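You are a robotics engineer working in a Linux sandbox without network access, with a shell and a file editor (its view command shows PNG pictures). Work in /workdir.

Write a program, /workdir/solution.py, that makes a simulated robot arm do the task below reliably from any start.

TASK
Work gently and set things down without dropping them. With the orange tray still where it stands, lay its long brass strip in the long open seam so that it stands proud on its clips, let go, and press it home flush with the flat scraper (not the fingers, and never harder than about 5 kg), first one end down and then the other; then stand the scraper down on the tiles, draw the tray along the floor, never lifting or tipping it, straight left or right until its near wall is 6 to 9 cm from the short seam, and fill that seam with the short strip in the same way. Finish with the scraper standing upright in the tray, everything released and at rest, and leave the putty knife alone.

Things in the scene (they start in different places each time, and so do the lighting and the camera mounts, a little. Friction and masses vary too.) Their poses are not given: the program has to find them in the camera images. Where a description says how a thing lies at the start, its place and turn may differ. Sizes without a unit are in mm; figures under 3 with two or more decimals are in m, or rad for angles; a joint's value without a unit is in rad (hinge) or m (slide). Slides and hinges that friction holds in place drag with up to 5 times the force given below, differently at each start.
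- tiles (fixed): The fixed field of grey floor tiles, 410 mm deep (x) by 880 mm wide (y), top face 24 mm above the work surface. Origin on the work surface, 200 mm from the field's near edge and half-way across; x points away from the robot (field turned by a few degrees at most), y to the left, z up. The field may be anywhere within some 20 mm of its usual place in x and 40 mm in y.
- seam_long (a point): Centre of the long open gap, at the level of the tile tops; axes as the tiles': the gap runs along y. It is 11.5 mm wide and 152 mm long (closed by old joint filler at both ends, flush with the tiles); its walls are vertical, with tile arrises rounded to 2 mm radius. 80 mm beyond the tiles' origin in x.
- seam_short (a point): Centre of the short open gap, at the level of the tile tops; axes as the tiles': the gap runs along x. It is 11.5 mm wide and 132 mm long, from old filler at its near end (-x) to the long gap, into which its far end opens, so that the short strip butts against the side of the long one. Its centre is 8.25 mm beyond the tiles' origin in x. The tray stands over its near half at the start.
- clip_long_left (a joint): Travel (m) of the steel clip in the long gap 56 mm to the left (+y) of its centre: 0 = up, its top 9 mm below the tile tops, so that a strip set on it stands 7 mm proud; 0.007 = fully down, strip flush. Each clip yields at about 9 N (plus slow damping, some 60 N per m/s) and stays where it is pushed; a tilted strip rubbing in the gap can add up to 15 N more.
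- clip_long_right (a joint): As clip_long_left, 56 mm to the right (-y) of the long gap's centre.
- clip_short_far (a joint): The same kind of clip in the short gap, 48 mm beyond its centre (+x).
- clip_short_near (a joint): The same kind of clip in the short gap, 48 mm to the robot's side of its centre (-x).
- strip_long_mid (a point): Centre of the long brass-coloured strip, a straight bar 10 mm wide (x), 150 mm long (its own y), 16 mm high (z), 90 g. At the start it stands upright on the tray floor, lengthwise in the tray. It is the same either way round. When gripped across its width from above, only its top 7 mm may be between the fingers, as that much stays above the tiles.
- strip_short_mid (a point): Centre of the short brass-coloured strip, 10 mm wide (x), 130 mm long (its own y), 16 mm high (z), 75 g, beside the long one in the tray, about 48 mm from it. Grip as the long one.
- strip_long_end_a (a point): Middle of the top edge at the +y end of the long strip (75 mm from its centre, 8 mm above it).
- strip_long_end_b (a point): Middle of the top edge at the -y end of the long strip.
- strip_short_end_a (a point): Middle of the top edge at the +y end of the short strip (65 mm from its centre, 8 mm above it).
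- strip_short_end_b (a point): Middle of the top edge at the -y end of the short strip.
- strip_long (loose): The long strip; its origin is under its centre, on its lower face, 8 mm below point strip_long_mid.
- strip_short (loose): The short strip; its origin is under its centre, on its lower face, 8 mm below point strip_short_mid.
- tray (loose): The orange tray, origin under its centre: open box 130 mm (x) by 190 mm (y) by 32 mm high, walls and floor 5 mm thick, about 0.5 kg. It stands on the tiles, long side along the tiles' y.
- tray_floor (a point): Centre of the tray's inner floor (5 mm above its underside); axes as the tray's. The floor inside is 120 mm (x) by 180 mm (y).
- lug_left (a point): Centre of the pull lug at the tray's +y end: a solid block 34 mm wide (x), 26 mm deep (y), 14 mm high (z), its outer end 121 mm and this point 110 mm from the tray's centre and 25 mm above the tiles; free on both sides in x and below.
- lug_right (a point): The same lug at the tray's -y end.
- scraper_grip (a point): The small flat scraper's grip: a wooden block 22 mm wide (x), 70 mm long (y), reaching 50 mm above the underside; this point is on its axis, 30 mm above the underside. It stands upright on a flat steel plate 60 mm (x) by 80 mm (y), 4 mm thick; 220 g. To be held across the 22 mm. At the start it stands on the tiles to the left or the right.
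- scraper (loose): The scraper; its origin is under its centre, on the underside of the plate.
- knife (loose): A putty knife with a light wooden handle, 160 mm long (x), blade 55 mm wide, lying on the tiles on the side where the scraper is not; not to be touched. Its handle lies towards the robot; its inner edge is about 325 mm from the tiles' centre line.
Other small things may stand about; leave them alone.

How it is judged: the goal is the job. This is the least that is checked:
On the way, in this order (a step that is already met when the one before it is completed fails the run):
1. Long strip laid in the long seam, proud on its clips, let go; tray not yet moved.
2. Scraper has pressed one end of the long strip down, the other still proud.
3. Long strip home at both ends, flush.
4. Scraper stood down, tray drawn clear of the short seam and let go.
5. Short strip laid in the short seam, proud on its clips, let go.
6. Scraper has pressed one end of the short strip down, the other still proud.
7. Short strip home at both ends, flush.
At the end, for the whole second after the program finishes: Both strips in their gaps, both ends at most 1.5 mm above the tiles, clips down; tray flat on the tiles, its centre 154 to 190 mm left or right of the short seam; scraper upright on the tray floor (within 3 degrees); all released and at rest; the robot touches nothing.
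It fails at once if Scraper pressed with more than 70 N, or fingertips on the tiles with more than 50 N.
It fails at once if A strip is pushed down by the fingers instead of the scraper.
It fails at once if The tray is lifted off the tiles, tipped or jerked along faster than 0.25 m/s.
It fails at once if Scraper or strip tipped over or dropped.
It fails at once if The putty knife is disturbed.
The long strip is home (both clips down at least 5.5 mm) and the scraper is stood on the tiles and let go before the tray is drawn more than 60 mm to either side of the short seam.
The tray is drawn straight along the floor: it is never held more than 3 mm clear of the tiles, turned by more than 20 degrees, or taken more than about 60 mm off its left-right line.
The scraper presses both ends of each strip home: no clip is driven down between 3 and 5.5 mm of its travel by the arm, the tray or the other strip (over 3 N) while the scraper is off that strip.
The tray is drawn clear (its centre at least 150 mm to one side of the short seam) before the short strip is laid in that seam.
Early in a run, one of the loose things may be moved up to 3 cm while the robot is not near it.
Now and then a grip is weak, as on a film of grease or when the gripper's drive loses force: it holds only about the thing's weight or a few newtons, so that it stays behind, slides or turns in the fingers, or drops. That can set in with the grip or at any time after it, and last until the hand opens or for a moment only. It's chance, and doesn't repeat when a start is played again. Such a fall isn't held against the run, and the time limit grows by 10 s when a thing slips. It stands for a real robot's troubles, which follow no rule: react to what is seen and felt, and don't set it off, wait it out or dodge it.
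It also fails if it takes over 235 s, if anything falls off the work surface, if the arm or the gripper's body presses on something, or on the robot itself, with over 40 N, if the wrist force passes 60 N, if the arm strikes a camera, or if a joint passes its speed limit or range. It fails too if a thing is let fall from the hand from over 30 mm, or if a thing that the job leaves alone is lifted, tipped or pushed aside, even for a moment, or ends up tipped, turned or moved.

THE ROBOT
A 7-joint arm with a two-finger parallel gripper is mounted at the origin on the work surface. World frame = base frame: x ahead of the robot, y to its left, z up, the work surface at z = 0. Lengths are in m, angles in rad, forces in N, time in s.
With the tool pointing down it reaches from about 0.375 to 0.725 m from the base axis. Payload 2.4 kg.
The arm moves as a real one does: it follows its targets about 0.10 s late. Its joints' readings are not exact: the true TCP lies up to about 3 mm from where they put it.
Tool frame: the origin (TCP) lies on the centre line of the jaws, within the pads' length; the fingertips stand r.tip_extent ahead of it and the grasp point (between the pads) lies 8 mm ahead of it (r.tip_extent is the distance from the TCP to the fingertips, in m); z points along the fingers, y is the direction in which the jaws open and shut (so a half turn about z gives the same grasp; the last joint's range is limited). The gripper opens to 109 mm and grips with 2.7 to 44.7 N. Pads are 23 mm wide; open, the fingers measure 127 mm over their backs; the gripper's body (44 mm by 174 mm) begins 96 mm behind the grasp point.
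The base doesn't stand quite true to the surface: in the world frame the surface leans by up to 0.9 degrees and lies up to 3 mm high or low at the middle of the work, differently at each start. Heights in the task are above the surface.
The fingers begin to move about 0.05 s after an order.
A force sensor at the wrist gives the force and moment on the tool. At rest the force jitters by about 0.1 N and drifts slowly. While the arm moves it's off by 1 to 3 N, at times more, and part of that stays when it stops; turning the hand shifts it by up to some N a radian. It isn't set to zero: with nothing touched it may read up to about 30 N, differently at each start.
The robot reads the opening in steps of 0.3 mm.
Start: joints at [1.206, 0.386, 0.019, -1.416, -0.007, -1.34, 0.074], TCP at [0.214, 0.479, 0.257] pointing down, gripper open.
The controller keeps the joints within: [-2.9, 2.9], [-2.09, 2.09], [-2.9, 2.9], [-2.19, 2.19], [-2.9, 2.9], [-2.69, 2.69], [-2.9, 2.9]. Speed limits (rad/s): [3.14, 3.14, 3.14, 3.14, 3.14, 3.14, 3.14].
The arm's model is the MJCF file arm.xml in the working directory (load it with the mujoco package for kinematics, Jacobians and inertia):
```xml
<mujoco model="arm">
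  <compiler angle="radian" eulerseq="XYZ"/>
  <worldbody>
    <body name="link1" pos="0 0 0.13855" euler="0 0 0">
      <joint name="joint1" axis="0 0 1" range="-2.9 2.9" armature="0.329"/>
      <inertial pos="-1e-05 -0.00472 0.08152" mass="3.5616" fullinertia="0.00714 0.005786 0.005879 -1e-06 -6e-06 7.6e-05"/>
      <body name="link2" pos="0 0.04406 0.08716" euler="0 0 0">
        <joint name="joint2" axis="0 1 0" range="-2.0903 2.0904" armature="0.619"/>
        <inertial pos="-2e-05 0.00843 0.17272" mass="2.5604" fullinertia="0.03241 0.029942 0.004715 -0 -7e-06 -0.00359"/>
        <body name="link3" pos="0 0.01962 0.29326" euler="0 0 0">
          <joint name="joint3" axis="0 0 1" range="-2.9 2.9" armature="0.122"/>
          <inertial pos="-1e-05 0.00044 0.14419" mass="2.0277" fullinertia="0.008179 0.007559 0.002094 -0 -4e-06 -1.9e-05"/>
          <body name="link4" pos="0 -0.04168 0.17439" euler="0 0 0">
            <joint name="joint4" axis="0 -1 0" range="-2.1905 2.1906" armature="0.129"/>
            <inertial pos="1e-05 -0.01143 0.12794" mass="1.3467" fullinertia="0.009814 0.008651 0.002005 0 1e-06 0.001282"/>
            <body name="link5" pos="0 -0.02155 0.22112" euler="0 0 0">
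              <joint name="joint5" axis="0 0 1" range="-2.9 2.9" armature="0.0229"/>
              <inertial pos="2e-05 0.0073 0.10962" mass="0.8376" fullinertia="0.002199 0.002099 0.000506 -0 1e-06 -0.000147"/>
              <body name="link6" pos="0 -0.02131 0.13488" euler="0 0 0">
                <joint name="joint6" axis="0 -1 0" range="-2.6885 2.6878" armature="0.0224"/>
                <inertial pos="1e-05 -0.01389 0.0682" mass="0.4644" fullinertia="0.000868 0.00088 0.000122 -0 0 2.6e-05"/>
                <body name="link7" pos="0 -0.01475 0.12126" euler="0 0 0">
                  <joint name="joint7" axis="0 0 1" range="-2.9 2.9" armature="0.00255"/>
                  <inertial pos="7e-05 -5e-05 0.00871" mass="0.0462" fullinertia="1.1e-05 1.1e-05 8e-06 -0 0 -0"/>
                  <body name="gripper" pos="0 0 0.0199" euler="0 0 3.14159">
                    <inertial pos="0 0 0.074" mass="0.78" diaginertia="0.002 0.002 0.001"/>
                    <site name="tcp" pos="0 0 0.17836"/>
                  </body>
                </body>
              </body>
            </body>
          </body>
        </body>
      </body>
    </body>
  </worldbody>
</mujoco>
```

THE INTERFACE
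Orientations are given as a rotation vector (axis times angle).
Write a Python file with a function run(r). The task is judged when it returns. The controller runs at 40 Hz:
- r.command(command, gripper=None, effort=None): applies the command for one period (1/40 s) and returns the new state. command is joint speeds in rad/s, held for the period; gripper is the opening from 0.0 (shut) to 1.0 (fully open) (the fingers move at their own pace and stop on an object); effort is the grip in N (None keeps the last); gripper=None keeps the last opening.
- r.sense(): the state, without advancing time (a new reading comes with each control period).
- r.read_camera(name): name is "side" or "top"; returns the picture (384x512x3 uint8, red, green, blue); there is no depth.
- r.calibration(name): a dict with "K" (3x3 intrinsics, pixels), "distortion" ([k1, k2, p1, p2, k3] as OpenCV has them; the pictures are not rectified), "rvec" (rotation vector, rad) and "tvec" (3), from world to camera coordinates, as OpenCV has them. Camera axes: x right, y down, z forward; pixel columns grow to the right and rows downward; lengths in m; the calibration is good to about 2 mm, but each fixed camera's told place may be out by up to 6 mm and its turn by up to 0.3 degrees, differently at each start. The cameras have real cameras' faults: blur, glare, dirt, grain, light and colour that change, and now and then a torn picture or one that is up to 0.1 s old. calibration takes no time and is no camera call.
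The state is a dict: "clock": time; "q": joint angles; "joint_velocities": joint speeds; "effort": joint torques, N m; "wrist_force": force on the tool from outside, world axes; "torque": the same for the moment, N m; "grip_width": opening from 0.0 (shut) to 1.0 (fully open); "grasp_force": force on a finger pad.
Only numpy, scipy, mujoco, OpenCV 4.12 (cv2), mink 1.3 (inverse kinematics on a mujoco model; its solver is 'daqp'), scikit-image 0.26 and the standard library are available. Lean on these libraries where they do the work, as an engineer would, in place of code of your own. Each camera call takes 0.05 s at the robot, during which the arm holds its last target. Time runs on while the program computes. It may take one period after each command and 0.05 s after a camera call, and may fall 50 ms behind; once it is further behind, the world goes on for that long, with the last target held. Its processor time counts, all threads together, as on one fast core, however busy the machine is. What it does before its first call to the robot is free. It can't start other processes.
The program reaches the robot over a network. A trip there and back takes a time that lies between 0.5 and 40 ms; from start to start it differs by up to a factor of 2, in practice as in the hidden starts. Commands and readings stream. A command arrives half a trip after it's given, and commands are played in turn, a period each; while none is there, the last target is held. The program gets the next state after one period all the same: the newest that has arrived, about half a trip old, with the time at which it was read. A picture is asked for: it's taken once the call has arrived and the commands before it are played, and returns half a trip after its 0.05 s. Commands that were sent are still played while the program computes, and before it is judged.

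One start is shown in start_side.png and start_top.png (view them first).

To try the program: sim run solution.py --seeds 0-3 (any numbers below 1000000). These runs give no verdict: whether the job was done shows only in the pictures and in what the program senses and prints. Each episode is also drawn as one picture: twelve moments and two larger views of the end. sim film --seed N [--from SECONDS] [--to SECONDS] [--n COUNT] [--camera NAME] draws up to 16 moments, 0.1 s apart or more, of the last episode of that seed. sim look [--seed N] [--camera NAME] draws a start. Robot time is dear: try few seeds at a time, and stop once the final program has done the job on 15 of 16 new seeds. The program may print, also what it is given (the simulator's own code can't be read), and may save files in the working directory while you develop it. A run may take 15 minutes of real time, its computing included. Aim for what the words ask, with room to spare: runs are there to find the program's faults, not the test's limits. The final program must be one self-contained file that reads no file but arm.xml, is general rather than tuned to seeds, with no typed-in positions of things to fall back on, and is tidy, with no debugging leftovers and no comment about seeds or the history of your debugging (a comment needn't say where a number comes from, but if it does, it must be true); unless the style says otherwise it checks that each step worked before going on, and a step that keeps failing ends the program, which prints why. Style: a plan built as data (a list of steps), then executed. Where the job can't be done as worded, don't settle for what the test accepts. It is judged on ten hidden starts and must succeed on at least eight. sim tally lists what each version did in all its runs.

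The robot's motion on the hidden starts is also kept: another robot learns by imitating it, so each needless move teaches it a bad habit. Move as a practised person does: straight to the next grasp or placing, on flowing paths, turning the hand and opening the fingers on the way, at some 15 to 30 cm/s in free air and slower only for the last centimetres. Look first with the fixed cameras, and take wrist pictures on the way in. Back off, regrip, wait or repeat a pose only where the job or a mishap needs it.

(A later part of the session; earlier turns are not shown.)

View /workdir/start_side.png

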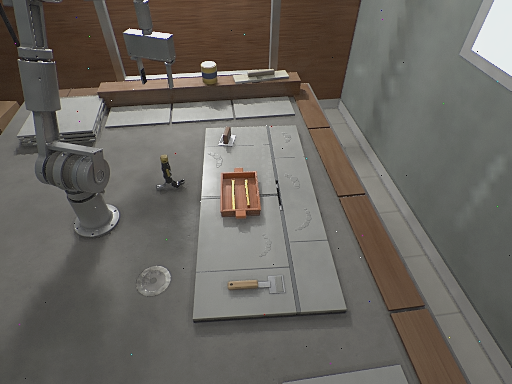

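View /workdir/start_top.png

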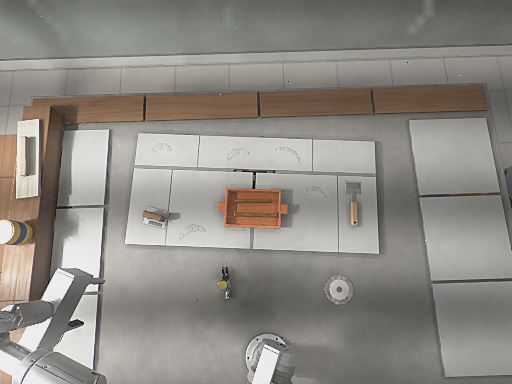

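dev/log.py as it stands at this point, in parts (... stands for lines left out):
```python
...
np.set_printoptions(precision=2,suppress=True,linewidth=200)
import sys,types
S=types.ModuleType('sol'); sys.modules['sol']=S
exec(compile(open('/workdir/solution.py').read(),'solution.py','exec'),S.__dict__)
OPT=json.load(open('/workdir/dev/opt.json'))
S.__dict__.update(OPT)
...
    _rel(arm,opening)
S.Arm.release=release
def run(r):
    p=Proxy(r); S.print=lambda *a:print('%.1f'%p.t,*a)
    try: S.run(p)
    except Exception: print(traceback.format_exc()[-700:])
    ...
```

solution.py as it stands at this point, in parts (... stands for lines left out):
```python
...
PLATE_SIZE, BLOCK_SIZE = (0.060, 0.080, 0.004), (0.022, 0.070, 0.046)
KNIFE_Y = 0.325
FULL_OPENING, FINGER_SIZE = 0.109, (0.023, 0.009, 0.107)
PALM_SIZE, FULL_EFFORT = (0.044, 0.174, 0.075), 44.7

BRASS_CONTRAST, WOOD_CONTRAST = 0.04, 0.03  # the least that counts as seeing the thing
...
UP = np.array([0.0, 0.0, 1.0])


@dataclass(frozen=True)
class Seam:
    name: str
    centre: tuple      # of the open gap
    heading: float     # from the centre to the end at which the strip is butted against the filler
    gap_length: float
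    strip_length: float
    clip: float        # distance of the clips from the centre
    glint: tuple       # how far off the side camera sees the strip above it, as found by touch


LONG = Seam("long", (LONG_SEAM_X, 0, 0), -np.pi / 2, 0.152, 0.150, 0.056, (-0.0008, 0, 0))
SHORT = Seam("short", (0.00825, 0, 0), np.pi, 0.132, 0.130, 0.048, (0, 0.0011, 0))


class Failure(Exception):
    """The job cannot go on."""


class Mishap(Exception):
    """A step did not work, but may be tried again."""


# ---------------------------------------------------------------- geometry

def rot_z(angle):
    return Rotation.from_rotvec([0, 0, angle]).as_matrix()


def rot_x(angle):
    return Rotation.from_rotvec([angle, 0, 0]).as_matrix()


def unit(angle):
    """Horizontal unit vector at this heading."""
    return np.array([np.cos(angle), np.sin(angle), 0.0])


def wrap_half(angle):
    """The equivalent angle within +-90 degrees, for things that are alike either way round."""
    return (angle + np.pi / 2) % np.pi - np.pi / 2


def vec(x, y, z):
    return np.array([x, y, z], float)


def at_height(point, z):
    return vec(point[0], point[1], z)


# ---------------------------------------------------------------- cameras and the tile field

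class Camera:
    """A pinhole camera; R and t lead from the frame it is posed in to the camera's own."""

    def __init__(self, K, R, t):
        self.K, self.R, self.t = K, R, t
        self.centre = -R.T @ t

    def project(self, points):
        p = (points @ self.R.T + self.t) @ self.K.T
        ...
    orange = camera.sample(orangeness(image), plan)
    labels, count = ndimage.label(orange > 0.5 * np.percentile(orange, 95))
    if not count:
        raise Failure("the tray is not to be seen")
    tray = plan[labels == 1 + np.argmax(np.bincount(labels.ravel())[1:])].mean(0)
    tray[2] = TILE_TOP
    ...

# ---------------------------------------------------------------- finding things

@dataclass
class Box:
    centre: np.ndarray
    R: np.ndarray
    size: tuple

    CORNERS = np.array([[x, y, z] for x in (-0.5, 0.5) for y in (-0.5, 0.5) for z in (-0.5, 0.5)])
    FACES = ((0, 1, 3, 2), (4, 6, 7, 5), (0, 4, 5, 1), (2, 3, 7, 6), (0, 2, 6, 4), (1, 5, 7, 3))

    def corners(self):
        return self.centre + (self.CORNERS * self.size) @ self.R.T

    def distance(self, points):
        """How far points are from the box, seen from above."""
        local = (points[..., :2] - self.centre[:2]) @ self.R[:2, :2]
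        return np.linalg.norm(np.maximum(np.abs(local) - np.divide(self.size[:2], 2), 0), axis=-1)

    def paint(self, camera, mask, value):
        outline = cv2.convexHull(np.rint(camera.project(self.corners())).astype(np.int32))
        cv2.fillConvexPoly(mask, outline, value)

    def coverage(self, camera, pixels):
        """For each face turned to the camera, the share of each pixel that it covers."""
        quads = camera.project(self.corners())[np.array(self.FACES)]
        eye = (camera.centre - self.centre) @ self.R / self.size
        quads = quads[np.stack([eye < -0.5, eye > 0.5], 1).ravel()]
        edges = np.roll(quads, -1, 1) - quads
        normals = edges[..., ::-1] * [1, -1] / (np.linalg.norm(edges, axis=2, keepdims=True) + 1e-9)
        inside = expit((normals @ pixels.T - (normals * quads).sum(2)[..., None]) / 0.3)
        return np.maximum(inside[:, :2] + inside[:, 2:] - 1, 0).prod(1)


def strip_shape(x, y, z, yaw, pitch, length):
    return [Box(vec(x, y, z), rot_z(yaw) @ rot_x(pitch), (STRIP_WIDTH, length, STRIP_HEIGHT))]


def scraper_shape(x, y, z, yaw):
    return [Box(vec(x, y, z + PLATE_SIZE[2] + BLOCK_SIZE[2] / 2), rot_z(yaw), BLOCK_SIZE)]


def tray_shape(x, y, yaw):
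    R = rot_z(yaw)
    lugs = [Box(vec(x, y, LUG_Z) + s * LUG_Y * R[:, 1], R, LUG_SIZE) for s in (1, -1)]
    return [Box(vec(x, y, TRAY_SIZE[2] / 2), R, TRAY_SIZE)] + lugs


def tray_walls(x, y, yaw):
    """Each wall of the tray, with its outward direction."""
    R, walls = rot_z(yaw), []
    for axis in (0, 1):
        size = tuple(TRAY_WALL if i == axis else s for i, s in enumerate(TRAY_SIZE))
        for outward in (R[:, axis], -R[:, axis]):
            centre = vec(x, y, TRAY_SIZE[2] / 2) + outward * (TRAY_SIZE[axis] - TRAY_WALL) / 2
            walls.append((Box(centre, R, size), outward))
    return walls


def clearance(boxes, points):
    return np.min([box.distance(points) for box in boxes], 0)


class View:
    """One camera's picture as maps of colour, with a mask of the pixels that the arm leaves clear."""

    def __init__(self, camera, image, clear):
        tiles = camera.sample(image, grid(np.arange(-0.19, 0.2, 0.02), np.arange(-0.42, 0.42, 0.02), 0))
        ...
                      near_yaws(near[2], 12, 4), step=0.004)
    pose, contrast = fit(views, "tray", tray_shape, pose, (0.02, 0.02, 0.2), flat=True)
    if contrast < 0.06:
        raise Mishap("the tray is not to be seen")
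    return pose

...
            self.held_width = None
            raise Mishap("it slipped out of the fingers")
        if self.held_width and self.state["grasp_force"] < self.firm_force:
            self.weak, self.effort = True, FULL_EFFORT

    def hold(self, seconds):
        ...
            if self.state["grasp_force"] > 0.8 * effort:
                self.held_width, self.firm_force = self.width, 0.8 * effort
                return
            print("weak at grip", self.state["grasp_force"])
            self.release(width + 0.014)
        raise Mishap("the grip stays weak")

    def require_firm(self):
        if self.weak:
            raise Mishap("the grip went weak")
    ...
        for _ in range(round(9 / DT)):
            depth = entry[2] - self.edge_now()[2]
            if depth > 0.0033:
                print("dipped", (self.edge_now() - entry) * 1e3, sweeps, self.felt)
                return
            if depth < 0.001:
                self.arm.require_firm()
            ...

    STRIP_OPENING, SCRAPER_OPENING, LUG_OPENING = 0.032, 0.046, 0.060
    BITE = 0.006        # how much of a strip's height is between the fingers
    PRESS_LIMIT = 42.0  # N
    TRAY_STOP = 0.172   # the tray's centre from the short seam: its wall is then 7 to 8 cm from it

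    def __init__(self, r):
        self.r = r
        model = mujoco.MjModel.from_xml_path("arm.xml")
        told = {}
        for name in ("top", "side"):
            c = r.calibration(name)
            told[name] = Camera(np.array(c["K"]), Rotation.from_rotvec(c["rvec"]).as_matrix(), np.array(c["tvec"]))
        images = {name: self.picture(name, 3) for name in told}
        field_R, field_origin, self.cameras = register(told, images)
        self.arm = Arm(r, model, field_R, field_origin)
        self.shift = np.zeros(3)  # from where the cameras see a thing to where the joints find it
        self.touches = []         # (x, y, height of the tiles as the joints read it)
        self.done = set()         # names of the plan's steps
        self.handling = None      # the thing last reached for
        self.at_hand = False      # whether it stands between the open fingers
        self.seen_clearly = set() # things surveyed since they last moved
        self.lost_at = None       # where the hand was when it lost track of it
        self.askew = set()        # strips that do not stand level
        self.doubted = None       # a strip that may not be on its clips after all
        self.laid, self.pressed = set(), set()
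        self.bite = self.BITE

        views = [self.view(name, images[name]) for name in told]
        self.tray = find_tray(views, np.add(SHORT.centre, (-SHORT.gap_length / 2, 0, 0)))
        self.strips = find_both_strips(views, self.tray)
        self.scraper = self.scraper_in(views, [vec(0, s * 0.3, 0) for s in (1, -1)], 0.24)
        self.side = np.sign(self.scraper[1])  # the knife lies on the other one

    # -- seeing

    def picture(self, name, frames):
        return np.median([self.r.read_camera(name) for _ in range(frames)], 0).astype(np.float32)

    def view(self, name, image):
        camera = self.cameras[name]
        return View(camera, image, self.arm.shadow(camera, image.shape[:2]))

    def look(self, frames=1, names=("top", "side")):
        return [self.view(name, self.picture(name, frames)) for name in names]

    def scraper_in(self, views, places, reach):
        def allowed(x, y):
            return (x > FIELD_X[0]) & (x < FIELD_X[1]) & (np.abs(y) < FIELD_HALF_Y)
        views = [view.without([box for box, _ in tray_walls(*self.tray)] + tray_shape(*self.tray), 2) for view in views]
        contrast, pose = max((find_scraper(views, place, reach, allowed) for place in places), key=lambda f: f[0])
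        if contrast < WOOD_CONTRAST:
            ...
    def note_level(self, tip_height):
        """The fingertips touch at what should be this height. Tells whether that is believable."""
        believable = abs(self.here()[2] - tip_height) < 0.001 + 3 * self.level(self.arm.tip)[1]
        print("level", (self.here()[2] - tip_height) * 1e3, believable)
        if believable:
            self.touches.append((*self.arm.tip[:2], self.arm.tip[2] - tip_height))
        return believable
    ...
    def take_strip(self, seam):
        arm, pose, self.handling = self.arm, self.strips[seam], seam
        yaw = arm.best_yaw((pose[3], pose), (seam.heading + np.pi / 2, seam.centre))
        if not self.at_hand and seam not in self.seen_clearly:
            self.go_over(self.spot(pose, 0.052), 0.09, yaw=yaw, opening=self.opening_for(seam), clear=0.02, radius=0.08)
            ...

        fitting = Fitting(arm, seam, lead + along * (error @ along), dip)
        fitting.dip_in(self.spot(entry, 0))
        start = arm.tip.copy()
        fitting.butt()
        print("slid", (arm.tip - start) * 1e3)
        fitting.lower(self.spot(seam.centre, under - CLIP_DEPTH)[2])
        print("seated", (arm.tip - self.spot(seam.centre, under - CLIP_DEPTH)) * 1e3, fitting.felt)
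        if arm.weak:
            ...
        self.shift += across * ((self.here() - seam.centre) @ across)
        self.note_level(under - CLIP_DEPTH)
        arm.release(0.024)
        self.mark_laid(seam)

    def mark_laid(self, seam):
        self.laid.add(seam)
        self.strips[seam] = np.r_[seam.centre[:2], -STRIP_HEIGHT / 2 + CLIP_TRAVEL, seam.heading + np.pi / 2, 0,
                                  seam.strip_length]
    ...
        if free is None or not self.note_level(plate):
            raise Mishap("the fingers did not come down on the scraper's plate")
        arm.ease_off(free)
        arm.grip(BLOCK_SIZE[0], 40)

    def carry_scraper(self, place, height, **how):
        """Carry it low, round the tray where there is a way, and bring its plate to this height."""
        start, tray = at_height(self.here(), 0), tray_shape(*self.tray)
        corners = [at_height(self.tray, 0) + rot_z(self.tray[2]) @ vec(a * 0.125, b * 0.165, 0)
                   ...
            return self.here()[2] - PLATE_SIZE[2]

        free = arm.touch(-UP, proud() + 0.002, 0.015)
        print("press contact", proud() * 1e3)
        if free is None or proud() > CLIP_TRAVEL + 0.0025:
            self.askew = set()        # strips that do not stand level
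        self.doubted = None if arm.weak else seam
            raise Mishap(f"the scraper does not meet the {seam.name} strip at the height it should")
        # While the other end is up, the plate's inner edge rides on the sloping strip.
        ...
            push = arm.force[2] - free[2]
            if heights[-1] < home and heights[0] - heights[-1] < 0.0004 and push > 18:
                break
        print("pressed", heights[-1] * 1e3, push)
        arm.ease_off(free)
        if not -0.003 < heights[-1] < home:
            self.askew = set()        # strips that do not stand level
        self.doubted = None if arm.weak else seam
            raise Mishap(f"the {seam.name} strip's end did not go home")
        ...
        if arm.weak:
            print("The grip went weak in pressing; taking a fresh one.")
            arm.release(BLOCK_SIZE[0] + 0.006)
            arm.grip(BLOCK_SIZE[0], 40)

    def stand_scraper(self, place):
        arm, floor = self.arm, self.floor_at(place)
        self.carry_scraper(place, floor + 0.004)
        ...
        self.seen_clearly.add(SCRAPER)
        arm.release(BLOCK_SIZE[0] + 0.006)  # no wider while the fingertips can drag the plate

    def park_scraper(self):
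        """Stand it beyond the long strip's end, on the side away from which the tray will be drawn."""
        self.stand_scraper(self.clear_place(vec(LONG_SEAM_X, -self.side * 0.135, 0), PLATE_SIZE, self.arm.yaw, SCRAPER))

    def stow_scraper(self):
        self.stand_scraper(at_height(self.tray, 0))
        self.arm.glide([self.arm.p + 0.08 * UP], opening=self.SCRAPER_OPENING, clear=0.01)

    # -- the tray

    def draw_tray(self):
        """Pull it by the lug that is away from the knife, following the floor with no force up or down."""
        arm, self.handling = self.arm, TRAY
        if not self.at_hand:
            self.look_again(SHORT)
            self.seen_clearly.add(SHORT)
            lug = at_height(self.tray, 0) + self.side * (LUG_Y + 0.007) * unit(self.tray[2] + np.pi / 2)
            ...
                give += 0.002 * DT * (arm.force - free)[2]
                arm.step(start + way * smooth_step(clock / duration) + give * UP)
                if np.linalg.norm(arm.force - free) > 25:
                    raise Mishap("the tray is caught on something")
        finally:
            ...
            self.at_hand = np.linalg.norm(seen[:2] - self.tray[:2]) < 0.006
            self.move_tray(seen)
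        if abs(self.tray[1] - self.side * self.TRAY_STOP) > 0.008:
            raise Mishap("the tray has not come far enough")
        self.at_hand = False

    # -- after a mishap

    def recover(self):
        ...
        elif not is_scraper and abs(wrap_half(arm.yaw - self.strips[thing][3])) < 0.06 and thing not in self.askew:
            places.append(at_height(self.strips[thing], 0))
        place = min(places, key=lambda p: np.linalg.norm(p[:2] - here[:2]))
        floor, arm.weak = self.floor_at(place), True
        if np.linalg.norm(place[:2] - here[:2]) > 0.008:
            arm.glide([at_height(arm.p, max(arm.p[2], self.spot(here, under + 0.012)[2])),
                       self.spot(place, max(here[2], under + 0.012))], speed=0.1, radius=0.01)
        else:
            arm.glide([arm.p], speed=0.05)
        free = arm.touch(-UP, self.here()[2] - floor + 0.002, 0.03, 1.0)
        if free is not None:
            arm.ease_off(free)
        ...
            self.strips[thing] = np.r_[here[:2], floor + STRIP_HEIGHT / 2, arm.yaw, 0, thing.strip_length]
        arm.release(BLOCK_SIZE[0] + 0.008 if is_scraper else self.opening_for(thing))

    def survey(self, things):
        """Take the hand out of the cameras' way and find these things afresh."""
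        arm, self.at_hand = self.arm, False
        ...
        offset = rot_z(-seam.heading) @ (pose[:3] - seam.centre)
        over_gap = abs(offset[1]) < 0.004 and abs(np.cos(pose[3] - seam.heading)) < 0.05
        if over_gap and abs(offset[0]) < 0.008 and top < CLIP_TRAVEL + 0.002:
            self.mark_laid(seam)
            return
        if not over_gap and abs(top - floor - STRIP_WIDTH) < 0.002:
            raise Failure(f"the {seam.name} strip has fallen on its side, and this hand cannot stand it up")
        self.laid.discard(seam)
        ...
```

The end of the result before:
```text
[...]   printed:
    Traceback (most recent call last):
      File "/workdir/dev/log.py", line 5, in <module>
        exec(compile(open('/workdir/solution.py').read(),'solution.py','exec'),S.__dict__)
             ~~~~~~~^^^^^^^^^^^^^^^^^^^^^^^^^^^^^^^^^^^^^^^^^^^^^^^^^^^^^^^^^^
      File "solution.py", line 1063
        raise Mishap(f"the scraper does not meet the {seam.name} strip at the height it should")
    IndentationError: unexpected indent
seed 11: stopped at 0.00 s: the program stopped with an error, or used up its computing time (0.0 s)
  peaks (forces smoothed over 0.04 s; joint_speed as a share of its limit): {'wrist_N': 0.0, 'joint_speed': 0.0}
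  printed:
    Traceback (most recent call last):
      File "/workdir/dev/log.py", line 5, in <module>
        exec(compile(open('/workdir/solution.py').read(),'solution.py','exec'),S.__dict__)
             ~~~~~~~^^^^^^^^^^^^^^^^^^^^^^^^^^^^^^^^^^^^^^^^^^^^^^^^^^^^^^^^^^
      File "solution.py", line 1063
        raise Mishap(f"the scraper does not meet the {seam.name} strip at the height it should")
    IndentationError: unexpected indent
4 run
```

```bash
cd /workdir/dev; python - <<'E'
s=open('f_job.py').read()
s=s.replace("            self.askew = set()        # strips that do not stand level\n        self.doubted = None if","            self.doubted = None if")
open('f_job.py','w').write(s)
E
echo 'python -m py_compile ../solution.py' >> build.sh; sh build.sh && wc -l [a-f]_*.py && cd .. && sim run dev/log.py --seeds 7,9-11 | grep -v -e level -e 'drawn, pic'
```

```text
   66 a_head.py
  170 b_field.py
  223 c_things.py
  212 d_arm.py
   96 e_fit.py
  337 e_job.py
  540 f_job.py
 1644 total
seed 7: ran (49.53 s, 0.4 s of it while the program computed)
  peaks (forces smoothed over 0.04 s; joint_speed as a share of its limit): {'wrist_N': 26.12, 'joint_speed': 0.59}
  printed:
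    3.5 tray [ 0.2  -1.26 -6.67]
    3.5 again 1 [  1.18  -6.19   0.   -19.96]
    7.7 held [-0.18  1.06  0.  ] 0.07462854712959911
    8.9 dipped [ 0.03 -0.24 -3.39] [] [-0.13 -0.15 -0.09]
    9.5 slid [-0.12 -5.57 -1.04]
    11.0 seated [-0.1  -1.07 -0.05] [-0.85  1.17  2.67]
    11.2 again 1 [-0.01 -0.01  0.   -1.12]
    17.1 press contact 6.8828276526254895
    17.9 pressed 0.5216594844351065 27.513027798347213
    19.8 press contact 6.862556167435614
    20.5 pressed -0.23129014025781652 20.10017221459038
    22.4 tray [ 0.55 -1.52 -7.36]
    22.4 again 1 [-0.13  0.11  0.    0.73]
    27.8 drawn [ 2.45  1.5  11.95] -0.17050353959962603
    32.6 held [3.17 2.59 0.  ] 0.09887758097401297
    34.0 dipped [ 0.1   0.3  -3.34] [] [0.11 0.41 0.45]
    34.8 slid [-7.9   0.65 -0.44]
    36.4 seated [-3.9   0.88 -0.12] [0.43 0.06 3.61]
    41.5 press contact 6.9313840261019894
    42.1 pressed 1.0684492077859056 21.344541550572483
    43.9 press contact 6.940484857822206
    44.5 pressed 0.012355352747999565 26.802333720805166
    48.1 Done.
    weak []
    /workdir/data/run_221738461.pkl
seed 9: ran (71.07 s, 0.65 s of it while the program computed)
  peaks (forces smoothed over 0.04 s; joint_speed as a share of its limit): {'wrist_N': 22.97, 'joint_speed': 0.62}
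  printed:
    3.6 tray [-0.48 -0.96  2.81]
    3.6 again 1 [0.06 0.18 0.   3.54]
    8.2 held [3.71 1.47 0.  ] 0.11862278115381619
    9.6 dipped [ 0.3  -0.09 -3.54] [] [ 0.08 -0.2   0.15]
    10.3 slid [-0.35 -5.64 -1.82]
    11.7 seated [ 0.07 -0.2  -0.28] [-0.61  0.22  2.01]
    11.9 again 1 [ -0.04   0.28   0.   -12.07]
    15.6 Could not press one end of the long strip: the grip went weak.
    15.9 put down [-91.04 249.83   7.79] True
    19.4 press contact 7.146177899044882
    20.2 pressed 0.4691195324690893 24.383549932202122
    22.1 press contact 7.059538508179809
    22.8 pressed 0.11665075532689678 19.26450201866603
    24.6 tray [-0.65  0.38 -0.85]
    24.6 again 1 [ 0.02 -0.11  0.    0.4 ]
    29.9 drawn [ 1.22 -0.61 -6.56] 0.17139153817950842
    34.5 held [5.14 2.93 0.  ] 0.08039518875776495
    35.7 Could not lay the short strip: the grip went weak.
    35.8 Could not recover from trying to lay the short strip: it slipped out of the fingers.
    38.1 lost strip [  17.03    1.06    2.15 1561.52  -73.66  130.  ] 0.1324478540222047
    41.3 top 12.293758522831945
    43.6 Could not take the short strip: it lay askew and has to be stood on the tiles first.
    45.3 put down [ 17.87 -41.51  10.44] False
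    47.5 lost strip [  14.58  -40.19    7.12 1528.22  -20.37  130.  ] 0.11251273673512578
    50.9 top 15.946422140114498
    54.2 held [-0.65  0.02  0.  ] 0.08982196313971015
    55.4 dipped [-0.02 -0.22 -3.3 ] [] [ 0.26 -0.25 -0.34]
    56.1 slid [-7.28  0.38 -0.58]
    57.7 seated [ 0.35 -0.23 -0.01] [0.11 0.08 3.16]
    62.8 press contact 6.9822668239905035
    63.6 pressed 0.9780335652957179 24.55357364602486
    65.4 press contact 6.921779170533467
    66.0 pressed 0.029040009940076682 24.03397942800737
    69.6 Done.
    weak [(15.5, [13, 7, 7, 7, 7, 7, 7, 0, 0]), (35.7, [8, 27, 0, 0, 0, 0, 0, 0, 0]), (43.6, [32, 32, 32, 32, 32, 32, 32, 32, 32])]
    /workdir/data/run_221765850.pkl
seed 10: ran (57.56 s, 0.45 s of it while the program computed)
  peaks (forces smoothed over 0.04 s; joint_speed as a share of its limit): {'wrist_N': 28.72, 'joint_speed': 0.58}
  printed:
    3.4 tray [ 0.07 -1.88  6.7 ]
    3.4 again 1 [ 0.02  0.34  0.   -2.94]
    7.6 held [ 0.27 -0.17  0.  ] 0.07758972622873513
    8.8 dipped [-0.   -0.5  -3.55] [] [-0.02 -0.1  -0.24]
    9.5 slid [-0.16 -6.26 -0.97]
    10.9 seated [ 0.4   0.24 -0.07] [0.07 1.29 2.37]
    11.1 again 1 [ 0.02 -0.04  0.   -2.73]
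    17.2 press contact 7.135188906824042
    18.0 pressed 0.8695919598020376 30.072684463702437
    19.9 press contact 7.058091205902635
    20.6 pressed -0.06521592942675905 21.213177632234505
    22.5 tray [ 0.27 -1.87 -1.85]
    22.5 again 1 [ 0.02 -0.83  0.    0.08]
    27.7 drawn [1.37 0.36 7.49] -0.17163900734208878
    30.3 Could not lay the short strip: the grip went weak.
    31.1 put down [ -81.85 -166.11    5.83] False
    33.4 lost strip [ -88.51 -167.92   13.77   47.1    -7.23  130.  ] 0.19347161310782443
    36.8 top 21.002170928841256
    40.8 held [6.05 4.98 0.  ] 0.09810438098885338
    42.1 dipped [ 0.19 -0.02 -3.44] [] [ 0.28 -0.14 -0.08]
    42.9 slid [-7.93 -0.09 -0.82]
    44.4 seated [-6.43 -0.26 -0.02] [0.45 0.12 3.72]
    49.5 press contact 7.078668201696815
    50.2 pressed 1.0276747021940478 26.37650711941677
    52.0 press contact 6.984125074437251
    52.6 pressed 0.03203956592942158 25.933176657959592
    56.1 Done.
    weak [(30.1, [20, 18, 18, 18, 18, 18, 18, 18, 18])]
    /workdir/data/run_221751573.pkl
seed 11: ran (54.46 s, 0.39 s of it while the program computed)
  peaks (forces smoothed over 0.04 s; joint_speed as a share of its limit): {'wrist_N': 29.64, 'joint_speed': 0.54}
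  printed:
    3.7 tray [-0.93  1.01  1.72]
    3.7 again 1 [-0.08 -1.06  0.   -1.3 ]
    8.2 held [-1.09  1.09  0.  ] 0.09886303038417776
    9.4 dipped [ 0.02 -0.01 -3.36] [] [-0.19  0.12  0.35]
    10.0 slid [-0.71 -5.54 -0.98]
    11.4 seated [0.04 0.22 0.02] [-0.59  0.85  2.75]
    11.6 again 1 [ 2.49  4.54  0.   18.8 ]
    17.7 press contact 7.129013231796537
    18.4 pressed 0.7033632623728581 27.32517264326698
    20.3 press contact 6.997716976099754
    21.0 pressed -0.04730497649287416 20.45916734521446
    22.8 tray [-1.16 -0.41 -0.8 ]
    22.8 again 1 [ 0.07 -1.12  0.    1.42]
    28.0 drawn [-0.83 -0.25  1.4 ] 0.17175024418819188
    31.1 Could not lay the short strip: the grip went weak.
    34.4 put down [ 41.01 104.84   7.78] True
    37.6 held [-0.16 -0.18  0.  ] 0.13701477022387312
    38.9 dipped [ 0.  -0.  -3.4] [] [0.15 0.17 0.4 ]
    39.7 slid [-7.63  0.18 -0.17]
    41.3 seated [-0.45  0.34 -0.07] [-0.09  0.15  3.16]
    46.4 press contact 6.965900065046151
    47.0 pressed 0.984995297398413 27.363600834075207
    48.9 press contact 6.9197175137966935
    49.5 pressed -0.06466051430118694 28.736413049110904
    53.0 Done.
    weak [(31.0, [11, 9, 9, 9, 9, 9, 9, 9, 9])]
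    /workdir/data/run_221744447.pkl
4 run
```

```bash
cd /workdir/dev; rm e_job.py; python - <<'E'
import re
def sub(s,a,b):
    assert s.count(a)==1,(s.count(a),a)
    return s.replace(a,b)
s=open('a_head.py').read()
s=sub(s,"PALM_SIZE, FULL_EFFORT = (0.044, 0.174, 0.075), 44.7","PALM_SIZE = (0.044, 0.174, 0.075)")
open('a_head.py','w').write(s)
s=open('d_arm.py').read()
s=sub(s,"self.weak, self.effort = True, FULL_EFFORT","self.weak = True")
s=sub(s,'''print("weak at grip", self.state["grasp_force"])
            self.release(width + 0.014)''','''print("The grip feels weak; taking a fresh one.")
            self.release(width + 0.006)''')
s=sub(s,'''    def require_firm''','''    def slacken(self):
        """Hold on only lightly, so that the thing can swivel in the fingers."""
        self.effort, self.firm_force = 5, 0

    def require_firm''')
open('d_arm.py','w').write(s)

s=open('f_job.py').read()
a=s.index('    def __init__'); b=s.index('    # -- seeing')
s=s[:a]+'''    def __init__(self, r):
        self.r = r
        self.shift = np.zeros(3)   # from where the cameras see a thing to where the joints find it
        self.touches = []          # (x, y, height of the tiles as the joints read it)
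        self.bite = self.BITE      # of the grip on the strip now held
        self.handling = None       # the thing last reached for
        self.at_hand = False       # whether it stands between the open fingers
        self.located = set()       # things that need no second look before they are taken
        self.askew = set()         # strips that do not stand level
        self.doubted = None        # a laid strip that may not be on its clips after all
        self.lost_at = None        # where the hand was when it lost track of a thing
        self.laid, self.pressed = set(), set()
        self.parked = self.drawn = self.stowed = False

        model = mujoco.MjModel.from_xml_path("arm.xml")
        for tries_left in (2, 1, 0):
            try:
                self.take_stock(model)
                break
            except Mishap:
                if not tries_left:
                    raise

    def take_stock(self, model):
        """Find the field and the things on it."""
        told = {}
        for name in ("top", "side"):
            c = self.r.calibration(name)
            told[name] = Camera(np.array(c["K"]), Rotation.from_rotvec(c["rvec"]).as_matrix(), np.array(c["tvec"]))
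        images = {name: self.picture(name, 3) for name in told}
        field_R, field_origin, self.cameras = register(told, images)
        self.arm = Arm(self.r, model, field_R, field_origin)
        views = [self.view(name, images[name]) for name in told]
        self.tray = find_tray(views, np.add(SHORT.centre, (-SHORT.gap_length / 2, 0, 0)))
        self.strips = find_both_strips(views, self.tray)
        self.scraper = self.scraper_in(views, [vec(0, s * 0.3, 0) for s in (1, -1)], 0.24)
        self.side = np.sign(self.scraper[1])  # the knife lies on the other one

'''+s[b:]
s=s.replace("seen_clearly","located").replace("PRESS_LIMIT = 42.0","PRESS_LIMIT = 44.0")
s=sub(s,"[box for box, _ in tray_walls(*self.tray)] + tray_shape(*self.tray), 2)","tray_shape(*self.tray), 2)")
s=sub(s,'''        self.mark_laid(seam)

    def mark''','''        self.mark_laid(seam)
        return f"on its clips, borne with {fitting.felt[2]:.1f} N"

    def mark''')
s=sub(s,'''            arm.grip(BLOCK_SIZE[0], 40)

    def stand''','''            arm.grip(BLOCK_SIZE[0], 40)
        return f"from {touched * 1000:.1f} to {heights[-1] * 1000:.1f} mm proud, with {push:.0f} N"

    def stand''')
s=sub(s,'''        print("press contact", proud() * 1e3)
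        if free is None or proud() >''','''        touched = proud()
        if free is None or touched >''')
s=sub(s,'''        print("pressed", heights[-1] * 1e3, push)\n''','')
a=s.index('    def park_scraper'); b=s.index('    # -- the tray')
s=s[:a]+'''    def park_scraper(self):
        """Stand it beyond the long strip's end, on the side away from which the tray will be drawn."""
        self.stand_scraper(self.clear_place(vec(LONG_SEAM_X, -self.side * 0.135, 0), PLATE_SIZE, self.arm.yaw, SCRAPER))
        self.parked = True

    def stow_scraper(self):
        self.stand_scraper(at_height(self.tray, 0))
        self.stowed = True

    def withdraw(self):
        """Lift the hand clear, and see that the scraper has stayed standing in the tray."""
        self.arm.glide([self.spot(self.here(), 0.09)], opening=self.SCRAPER_OPENING, clear=0.01)
        self.arm.hold(0.2)

'''+s[b:]
s=s.replace("Lift the hand clear, and see that the scraper has stayed standing in the tray.","Lift the hand clear of the scraper.")
s=sub(s,'''            raise Mishap("the tray has not come far enough")
        self.at_hand = False
''','''            raise Mishap("the tray has not come far enough")
        self.at_hand, self.drawn = False, True
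        return f"its near wall is {(abs(seen[1]) - TRAY_SIZE[1] / 2) * 100:.1f} cm from the short seam"
''')
s=sub(s,"        floor, arm.weak = self.floor_at(place), True\n","        floor = self.floor_at(place)\n")
a=s.index("        free = arm.touch(-UP, self.here()[2] - floor + 0.002"); b=s.index("    def survey")
s=s[:a]+'''        free = arm.touch(-UP, self.here()[2] - floor - under + 0.001, 0.03, 1.0)
        if free is not None:
            arm.ease_off(free)
        here = self.here()
        too_high = here[2] - floor - under
        print("put down", here * 1e3, too_high * 1e3)
        if is_scraper:
            self.scraper, self.at_hand = np.r_[here[:2], floor, arm.yaw], too_high < 0.008
            self.stowed = self.at_hand and floor > 0 and len(self.pressed) == 4
            arm.release(BLOCK_SIZE[0] + 0.008)
            return
        if too_high > 0.002:  # one end has landed first
            arm.slacken()
            arm.glide([arm.p - too_high * UP], speed=0.03)
            arm.settle(0.001, 0.3)
        self.strips[thing] = np.r_[here[:2], floor + STRIP_HEIGHT / 2, arm.yaw, 0, thing.strip_length]
        self.askew.discard(thing)
        self.at_hand = True
        arm.release(self.opening_for(thing))

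'''+s[b:]
s=s[:s.index('@dataclass\nclass Step')]+'''@dataclass
class Step:
    name: str
    skill: Callable
    args: tuple = ()
    needless: Callable = lambda: False  # tells when there is nothing left for the step to do


def make_plan(job):
    def fill(seam, first_end, scraper_put_away):
        name = f"the {seam.name} strip"
        return [
            Step(f"take {name}", job.take_strip, (seam,), lambda: seam in job.laid),
            Step(f"lay {name}", job.lay_strip, (seam,), lambda: seam in job.laid),
            Step(f"take the scraper for {name}", job.take_scraper, (seam,), scraper_put_away),
            Step(f"press one end of {name}", job.press, (seam, first_end), lambda: (seam, first_end) in job.pressed),
            Step(f"press the other end of {name}", job.press, (seam, -first_end),
                 lambda: (seam, -first_end) in job.pressed),
        ]

    return [
        *fill(LONG, -job.side, lambda: job.parked),
        Step("stand the scraper on the tiles", job.park_scraper, (), lambda: job.parked),
        Step("draw the tray aside", job.draw_tray, (), lambda: job.drawn),
        *fill(SHORT, -1, lambda: job.stowed),
        Step("stand the scraper in the tray", job.stow_scraper, (), lambda: job.stowed),
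        Step("withdraw", job.withdraw),
    ]


def execute(job, plan, tries=5):
    """Work through the plan. After a mishap, recover and go through it again for what is left."""
    mishaps, steps = Counter(), plan
    while True:
        try:
            for step in steps:
                if not step.needless():
                    result = step.skill(*step.args)
                    print(f"{job.arm.state['clock']:5.1f} s  {step.name}: {result or 'ok'}")
            return
        except Mishap as mishap:
            print(f"{job.arm.state['clock']:5.1f} s  could not {step.name}: {mishap}")
            mishaps[step.name] += 1
            if mishaps[step.name] >= tries:
                raise Failure(f"could not {step.name} in {tries} tries: {mishap}") from mishap
            if step in plan:
                steps = [Step(f"recover from trying to {step.name}", job.recover), *plan]


DBG = []


def run(r):
    try:
        job = Job(r)
        execute(job, make_plan(job))
        print("The job is done.")
    except (Failure, Mishap) as why:
        print(f"Stopped: {why}.")
'''
s=s.replace('''        start = arm.tip.copy()
        fitting.butt()
        print("slid", (arm.tip - start) * 1e3)
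''','''        fitting.butt()
''').replace('''        print("level", (self.here()[2] - tip_height) * 1e3, believable)\n''','')
open('f_job.py','w').write(s)
s=open('e_fit.py').read().replace('''                print("dipped", (self.edge_now() - entry) * 1e3, sweeps, self.felt)\n''','');open('e_fit.py','w').write(s)
s=open('b_field.py').read().replace('raise Failure("the tray','raise Mishap("the tray');open('b_field.py','w').write(s)
s=open('log.py').read().replace("'/workdir/solution.py'","'/workdir/dev/sol_dbg.py'").replace("print('%.1f'%p.t,*a)","print(*a)");open('log.py','w').write(s)
E
cat > build.sh <<'E'
cd /workdir/dev; cat a_head.py b_field.py c_things.py d_arm.py e_fit.py f_job.py > sol_dbg.py
grep -v -E 'DBG|print\("([a-z]|SW)' sol_dbg.py | python -c "import sys,re;sys.stdout.write(re.sub(r'\n{4,}','\n\n\n',sys.stdin.read()))" > ../solution.py
python -c "compile(open('../solution.py').read(),'s','exec');compile(open('sol_dbg.py').read(),'s','exec')"
E
sh build.sh && cd .. && sim run dev/log.py --seeds 12-19 | grep -v -e ': ok' -e 'drawn, pic' -e printed
```

```text
seed 12: ran (49.52 s, 0.41 s of it while the program computed)
  peaks (forces smoothed over 0.04 s; joint_speed as a share of its limit): {'wrist_N': 27.25, 'joint_speed': 0.55}
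    tray [-0.67  1.09 -2.07]
    again 1 [ 0.52 -1.66  0.   -1.76]
    held [0.26 2.84 0.  ] 0.10877815740861027
    seated [ 1.5  -1.56 -0.2 ] [-0.56  0.69  2.4 ]
     11.4 s  lay the long strip: on its clips, borne with 2.4 N
    again 1 [ 0.51  0.03  0.   64.28]
     18.3 s  press one end of the long strip: from 7.1 to 0.5 mm proud, with 27 N
     20.9 s  press the other end of the long strip: from 7.0 to -0.0 mm proud, with 21 N
    tray [ -0.03   0.74 -10.3 ]
    again 1 [ 2.45 -1.58  0.    5.56]
    drawn [ 0.15 -1.4  -0.52] 0.17060065755922244
     27.9 s  draw the tray aside: its near wall is 7.6 cm from the short seam
    held [-1.96  3.66  0.  ] 0.08178955388457491
    seated [ 1.98  0.11 -0.04] [-0.12  0.37  3.14]
     36.4 s  lay the short strip: on its clips, borne with 3.1 N
     42.1 s  press one end of the short strip: from 7.1 to 1.0 mm proud, with 28 N
     44.5 s  press the other end of the short strip: from 7.0 to 0.0 mm proud, with 28 N
    The job is done.
    weak []
    /workdir/data/run_221884538.pkl
seed 13: ran (17.8 s, 0.43 s of it while the program computed)
  peaks (forces smoothed over 0.04 s; joint_speed as a share of its limit): {'wrist_N': 25.53, 'joint_speed': 0.28}
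    tray [-0.29 -0.12  3.9 ]
    again 1 [ 0.17  0.16  0.   -3.39]
    held [4.24 1.92 0.  ] 0.14417806143062883
      8.7 s  could not lay the long strip: the grip went weak
      9.8 s  could not recover from trying to lay the long strip: it slipped out of the fingers
    lost strip [122.19   4.     6.47 -14.92 -51.45 150.  ] 0.2599961902685125
    top 10.036178344544533
    Stopped: the long strip has fallen on its side, and this hand cannot stand it up.
    weak [(8.7, [9, 32, 32, 32, 32, 32, 32, 32, 32])]
    /workdir/data/run_221858146.pkl
seed 14: ran (54.28 s, 0.4 s of it while the program computed)
  peaks (forces smoothed over 0.04 s; joint_speed as a share of its limit): {'wrist_N': 26.59, 'joint_speed': 0.49}
    tray [-0.89  0.96  2.41]
    again 1 [ 0.17 -0.94  0.   -3.72]
    held [0.01 4.38 0.  ] 0.1489686884847007
    seated [ 0.66 -1.12 -0.22] [-0.59  0.31  2.22]
     11.5 s  lay the long strip: on its clips, borne with 2.2 N
    again 1 [-0.26 -0.13  0.   -0.56]
     18.7 s  press one end of the long strip: from 7.0 to 0.7 mm proud, with 28 N
     21.3 s  press the other end of the long strip: from 6.9 to -0.2 mm proud, with 20 N
    tray [ 0.02 -0.28  3.03]
    again 1 [-0.   -0.08  0.    0.01]
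    drawn [ 1.8  -0.8  10.71] -0.17279726596227662
     28.3 s  draw the tray aside: its near wall is 7.8 cm from the short seam
     30.9 s  could not lay the short strip: the grip went weak
    put down [ -78.21 -177.3    16.79] 1.6601840745249457
     32.8 s  could not lay the short strip: the grip went weak
    put down [ -78.08 -177.35   14.13] -0.6619921123519994
    held [3.54 2.94 0.  ] 0.11691767475271717
    seated [-4.24 -0.16 -0.1 ] [0.19 0.23 3.47]
     41.0 s  lay the short strip: on its clips, borne with 3.5 N
     46.8 s  press one end of the short strip: from 7.1 to 1.1 mm proud, with 24 N
     49.2 s  press the other end of the short strip: from 6.9 to 0.0 mm proud, with 26 N
    The job is done.
    weak [(30.8, [14, 10, 10, 10, 10, 10, 10, 10, 10]), (32.7, [21, 20, 20, 20, 20, 20, 20, 20, 20])]
    /workdir/data/run_221890776.pkl
seed 15: ran (49.38 s, 0.36 s of it while the program computed)
  peaks (forces smoothed over 0.04 s; joint_speed as a share of its limit): {'wrist_N': 30.89, 'joint_speed': 0.63}
    tray [-1.03  1.3   4.16]
    again 1 [ 0.23 -0.55  0.   -0.04]
    held [0.25 2.78 0.  ] 0.13796178344448662
    seated [ 0.49 -0.61 -0.07] [-0.35  1.07  2.17]
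     11.3 s  lay the long strip: on its clips, borne with 2.2 N
    again 1 [  -0.67    0.01    0.   3164.39]
     17.9 s  press one end of the long strip: from 7.1 to 0.5 mm proud, with 26 N
     20.4 s  press the other end of the long strip: from 7.0 to -0.0 mm proud, with 22 N
    tray [-0.38  0.71 -6.51]
    again 1 [ 0.2  -0.9   0.    1.64]
    drawn [ 0.7  -1.22 -0.  ] 0.17077555058184357
     27.6 s  draw the tray aside: its near wall is 7.6 cm from the short seam
    held [-3.21  2.16  0.  ] 0.0934900675486581
    seated [ 2.91 -0.43 -0.02] [-0.23  0.22  3.13]
     36.2 s  lay the short strip: on its clips, borne with 3.1 N
     42.0 s  press one end of the short strip: from 7.0 to 1.0 mm proud, with 27 N
     44.4 s  press the other end of the short strip: from 6.9 to -0.1 mm proud, with 31 N
    The job is done.
    weak []
    /workdir/data/run_221882390.pkl
seed 16: ran (51.81 s, 0.39 s of it while the program computed)
  peaks (forces smoothed over 0.04 s; joint_speed as a share of its limit): {'wrist_N': 23.21, 'joint_speed': 0.61}
    tray [-1.17  1.71  9.47]
    again 1 [0.1  0.82 0.   1.31]
      6.4 s  could not lay the long strip: the grip went weak
    put down [-34.3  -14.65  14.77] -0.28877603786267236
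    held [1.   4.09 0.  ] 0.16345031771450877
    seated [ 0.42 -1.15 -0.4 ] [-0.05  1.1   2.17]
     13.3 s  lay the long strip: on its clips, borne with 2.2 N
    again 1 [  -0.27   -0.64    0.   3151.73]
     20.0 s  press one end of the long strip: from 7.0 to 0.8 mm proud, with 25 N
     22.6 s  press the other end of the long strip: from 6.9 to -0.2 mm proud, with 20 N
    tray [-0.56  1.09 -1.4 ]
    again 1 [ 0.35 -0.7   0.    0.4 ]
    drawn [ 0.21  0.4  -2.85] 0.1724002194235342
     29.8 s  draw the tray aside: its near wall is 7.7 cm from the short seam
    held [-3.42 -3.54  0.  ] 0.12016863176896048
    seated [ 2.35 -0.35 -0.15] [ 0.16 -0.02  4.4 ]
     38.5 s  lay the short strip: on its clips, borne with 4.4 N
     44.3 s  press one end of the short strip: from 7.1 to 1.1 mm proud, with 24 N
     46.8 s  press the other end of the short strip: from 7.0 to 0.0 mm proud, with 24 N
    The job is done.
    weak [(6.3, [17, 14, 14, 14, 14, 14, 14, 14, 14])]
    /workdir/data/run_221907835.pkl
seed 17: ran (49.2 s, 0.39 s of it while the program computed)
  peaks (forces smoothed over 0.04 s; joint_speed as a share of its limit): {'wrist_N': 29.28, 'joint_speed': 0.45}
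    tray [ 0.46 -1.14 -1.32]
    again 1 [-0.72  0.07  0.   -4.22]
    held [-2.84  0.79  0.  ] 0.10420876474088583
    seated [-0.2   0.43 -0.21] [-0.38  1.52  2.69]
     11.0 s  lay the long strip: on its clips, borne with 2.7 N
    again 1 [-0.36  0.19  0.    6.35]
     17.9 s  press one end of the long strip: from 7.0 to 0.8 mm proud, with 28 N
     20.5 s  press the other end of the long strip: from 7.0 to -0.1 mm proud, with 21 N
    tray [ 0.23 -0.48 -1.71]
    again 1 [-0.05  1.14  0.    0.99]
    drawn [1.73 0.71 3.89] -0.17128515884347645
     27.4 s  draw the tray aside: its near wall is 7.6 cm from the short seam
    held [2.81 3.03 0.  ] 0.13517196466033368
    seated [-3.63  0.65 -0.12] [0.1  0.37 2.65]
     36.0 s  lay the short strip: on its clips, borne with 2.7 N
     41.8 s  press one end of the short strip: from 7.0 to 1.1 mm proud, with 26 N
     44.2 s  press the other end of the short strip: from 7.0 to 0.0 mm proud, with 29 N
    The job is done.
    weak []
    /workdir/data/run_221926726.pkl
seed 18: ran (49.89 s, 0.34 s of it while the program computed)
  peaks (forces smoothed over 0.04 s; joint_speed as a share of its limit): {'wrist_N': 25.28, 'joint_speed': 0.45}
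    tray [-1.53 -0.85 15.98]
    again 1 [ 2.91 -4.67  0.   19.12]
    held [1.51 1.82 0.  ] 0.08861229939287463
    seated [0.2  0.87 0.13] [-0.07  0.56  2.25]
     11.1 s  lay the long strip: on its clips, borne with 2.3 N
    again 1 [-0.07  0.15  0.    1.07]
     18.1 s  press one end of the long strip: from 7.1 to 0.9 mm proud, with 27 N
     20.8 s  press the other end of the long strip: from 7.0 to -0.1 mm proud, with 21 N
    tray [ 0.21 -0.64 -2.95]
    again 1 [ 0.41 -0.48  0.   -0.37]
    drawn [0.75 1.51 4.24] -0.17049342106203688
     27.8 s  draw the tray aside: its near wall is 7.5 cm from the short seam
    held [5.19 4.31 0.  ] 0.08610201774672442
    seated [-5.08  0.11 -0.06] [ 0.14 -0.01  2.83]
     36.6 s  lay the short strip: on its clips, borne with 2.8 N
     42.5 s  press one end of the short strip: from 7.0 to 1.0 mm proud, with 26 N
     44.9 s  press the other end of the short strip: from 7.0 to -0.0 mm proud, with 25 N
    The job is done.
    weak []
    /workdir/data/run_221928747.pkl
seed 19: ran (49.88 s, 0.43 s of it while the program computed)
  peaks (forces smoothed over 0.04 s; joint_speed as a share of its limit): {'wrist_N': 27.0, 'joint_speed': 0.63}
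    tray [ 0.47 -1.17 -1.46]
    again 1 [ 0.2  -0.87  0.   -2.49]
    held [4.53 0.87 0.  ] 0.14420105251313337
    seated [ 0.12 -0.01 -0.1 ] [-0.36  1.12  2.5 ]
     11.2 s  lay the long strip: on its clips, borne with 2.5 N
    again 1 [ -0.43   0.22   0.   -10.29]
     18.5 s  press one end of the long strip: from 7.2 to 0.6 mm proud, with 24 N
     21.0 s  press the other end of the long strip: from 6.9 to 0.0 mm proud, with 21 N
    tray [ 0.21  1.49 -2.56]
    again 1 [ 0.1   0.22  0.   -3.23]
    drawn [ 0.02  1.47 -2.61] 0.17347172619728013
     28.0 s  draw the tray aside: its near wall is 7.8 cm from the short seam
    held [5.62 5.78 0.  ] 0.11925667588043169
    seated [-6.3   2.05 -0.07] [ 0.31 -0.06  3.41]
     36.7 s  lay the short strip: on its clips, borne with 3.4 N
     42.5 s  press one end of the short strip: from 7.0 to 1.0 mm proud, with 26 N
     44.9 s  press the other end of the short strip: from 6.9 to 0.0 mm proud, with 27 N
    The job is done.
    weak []
    /workdir/data/run_221933332.pkl
8 run
```

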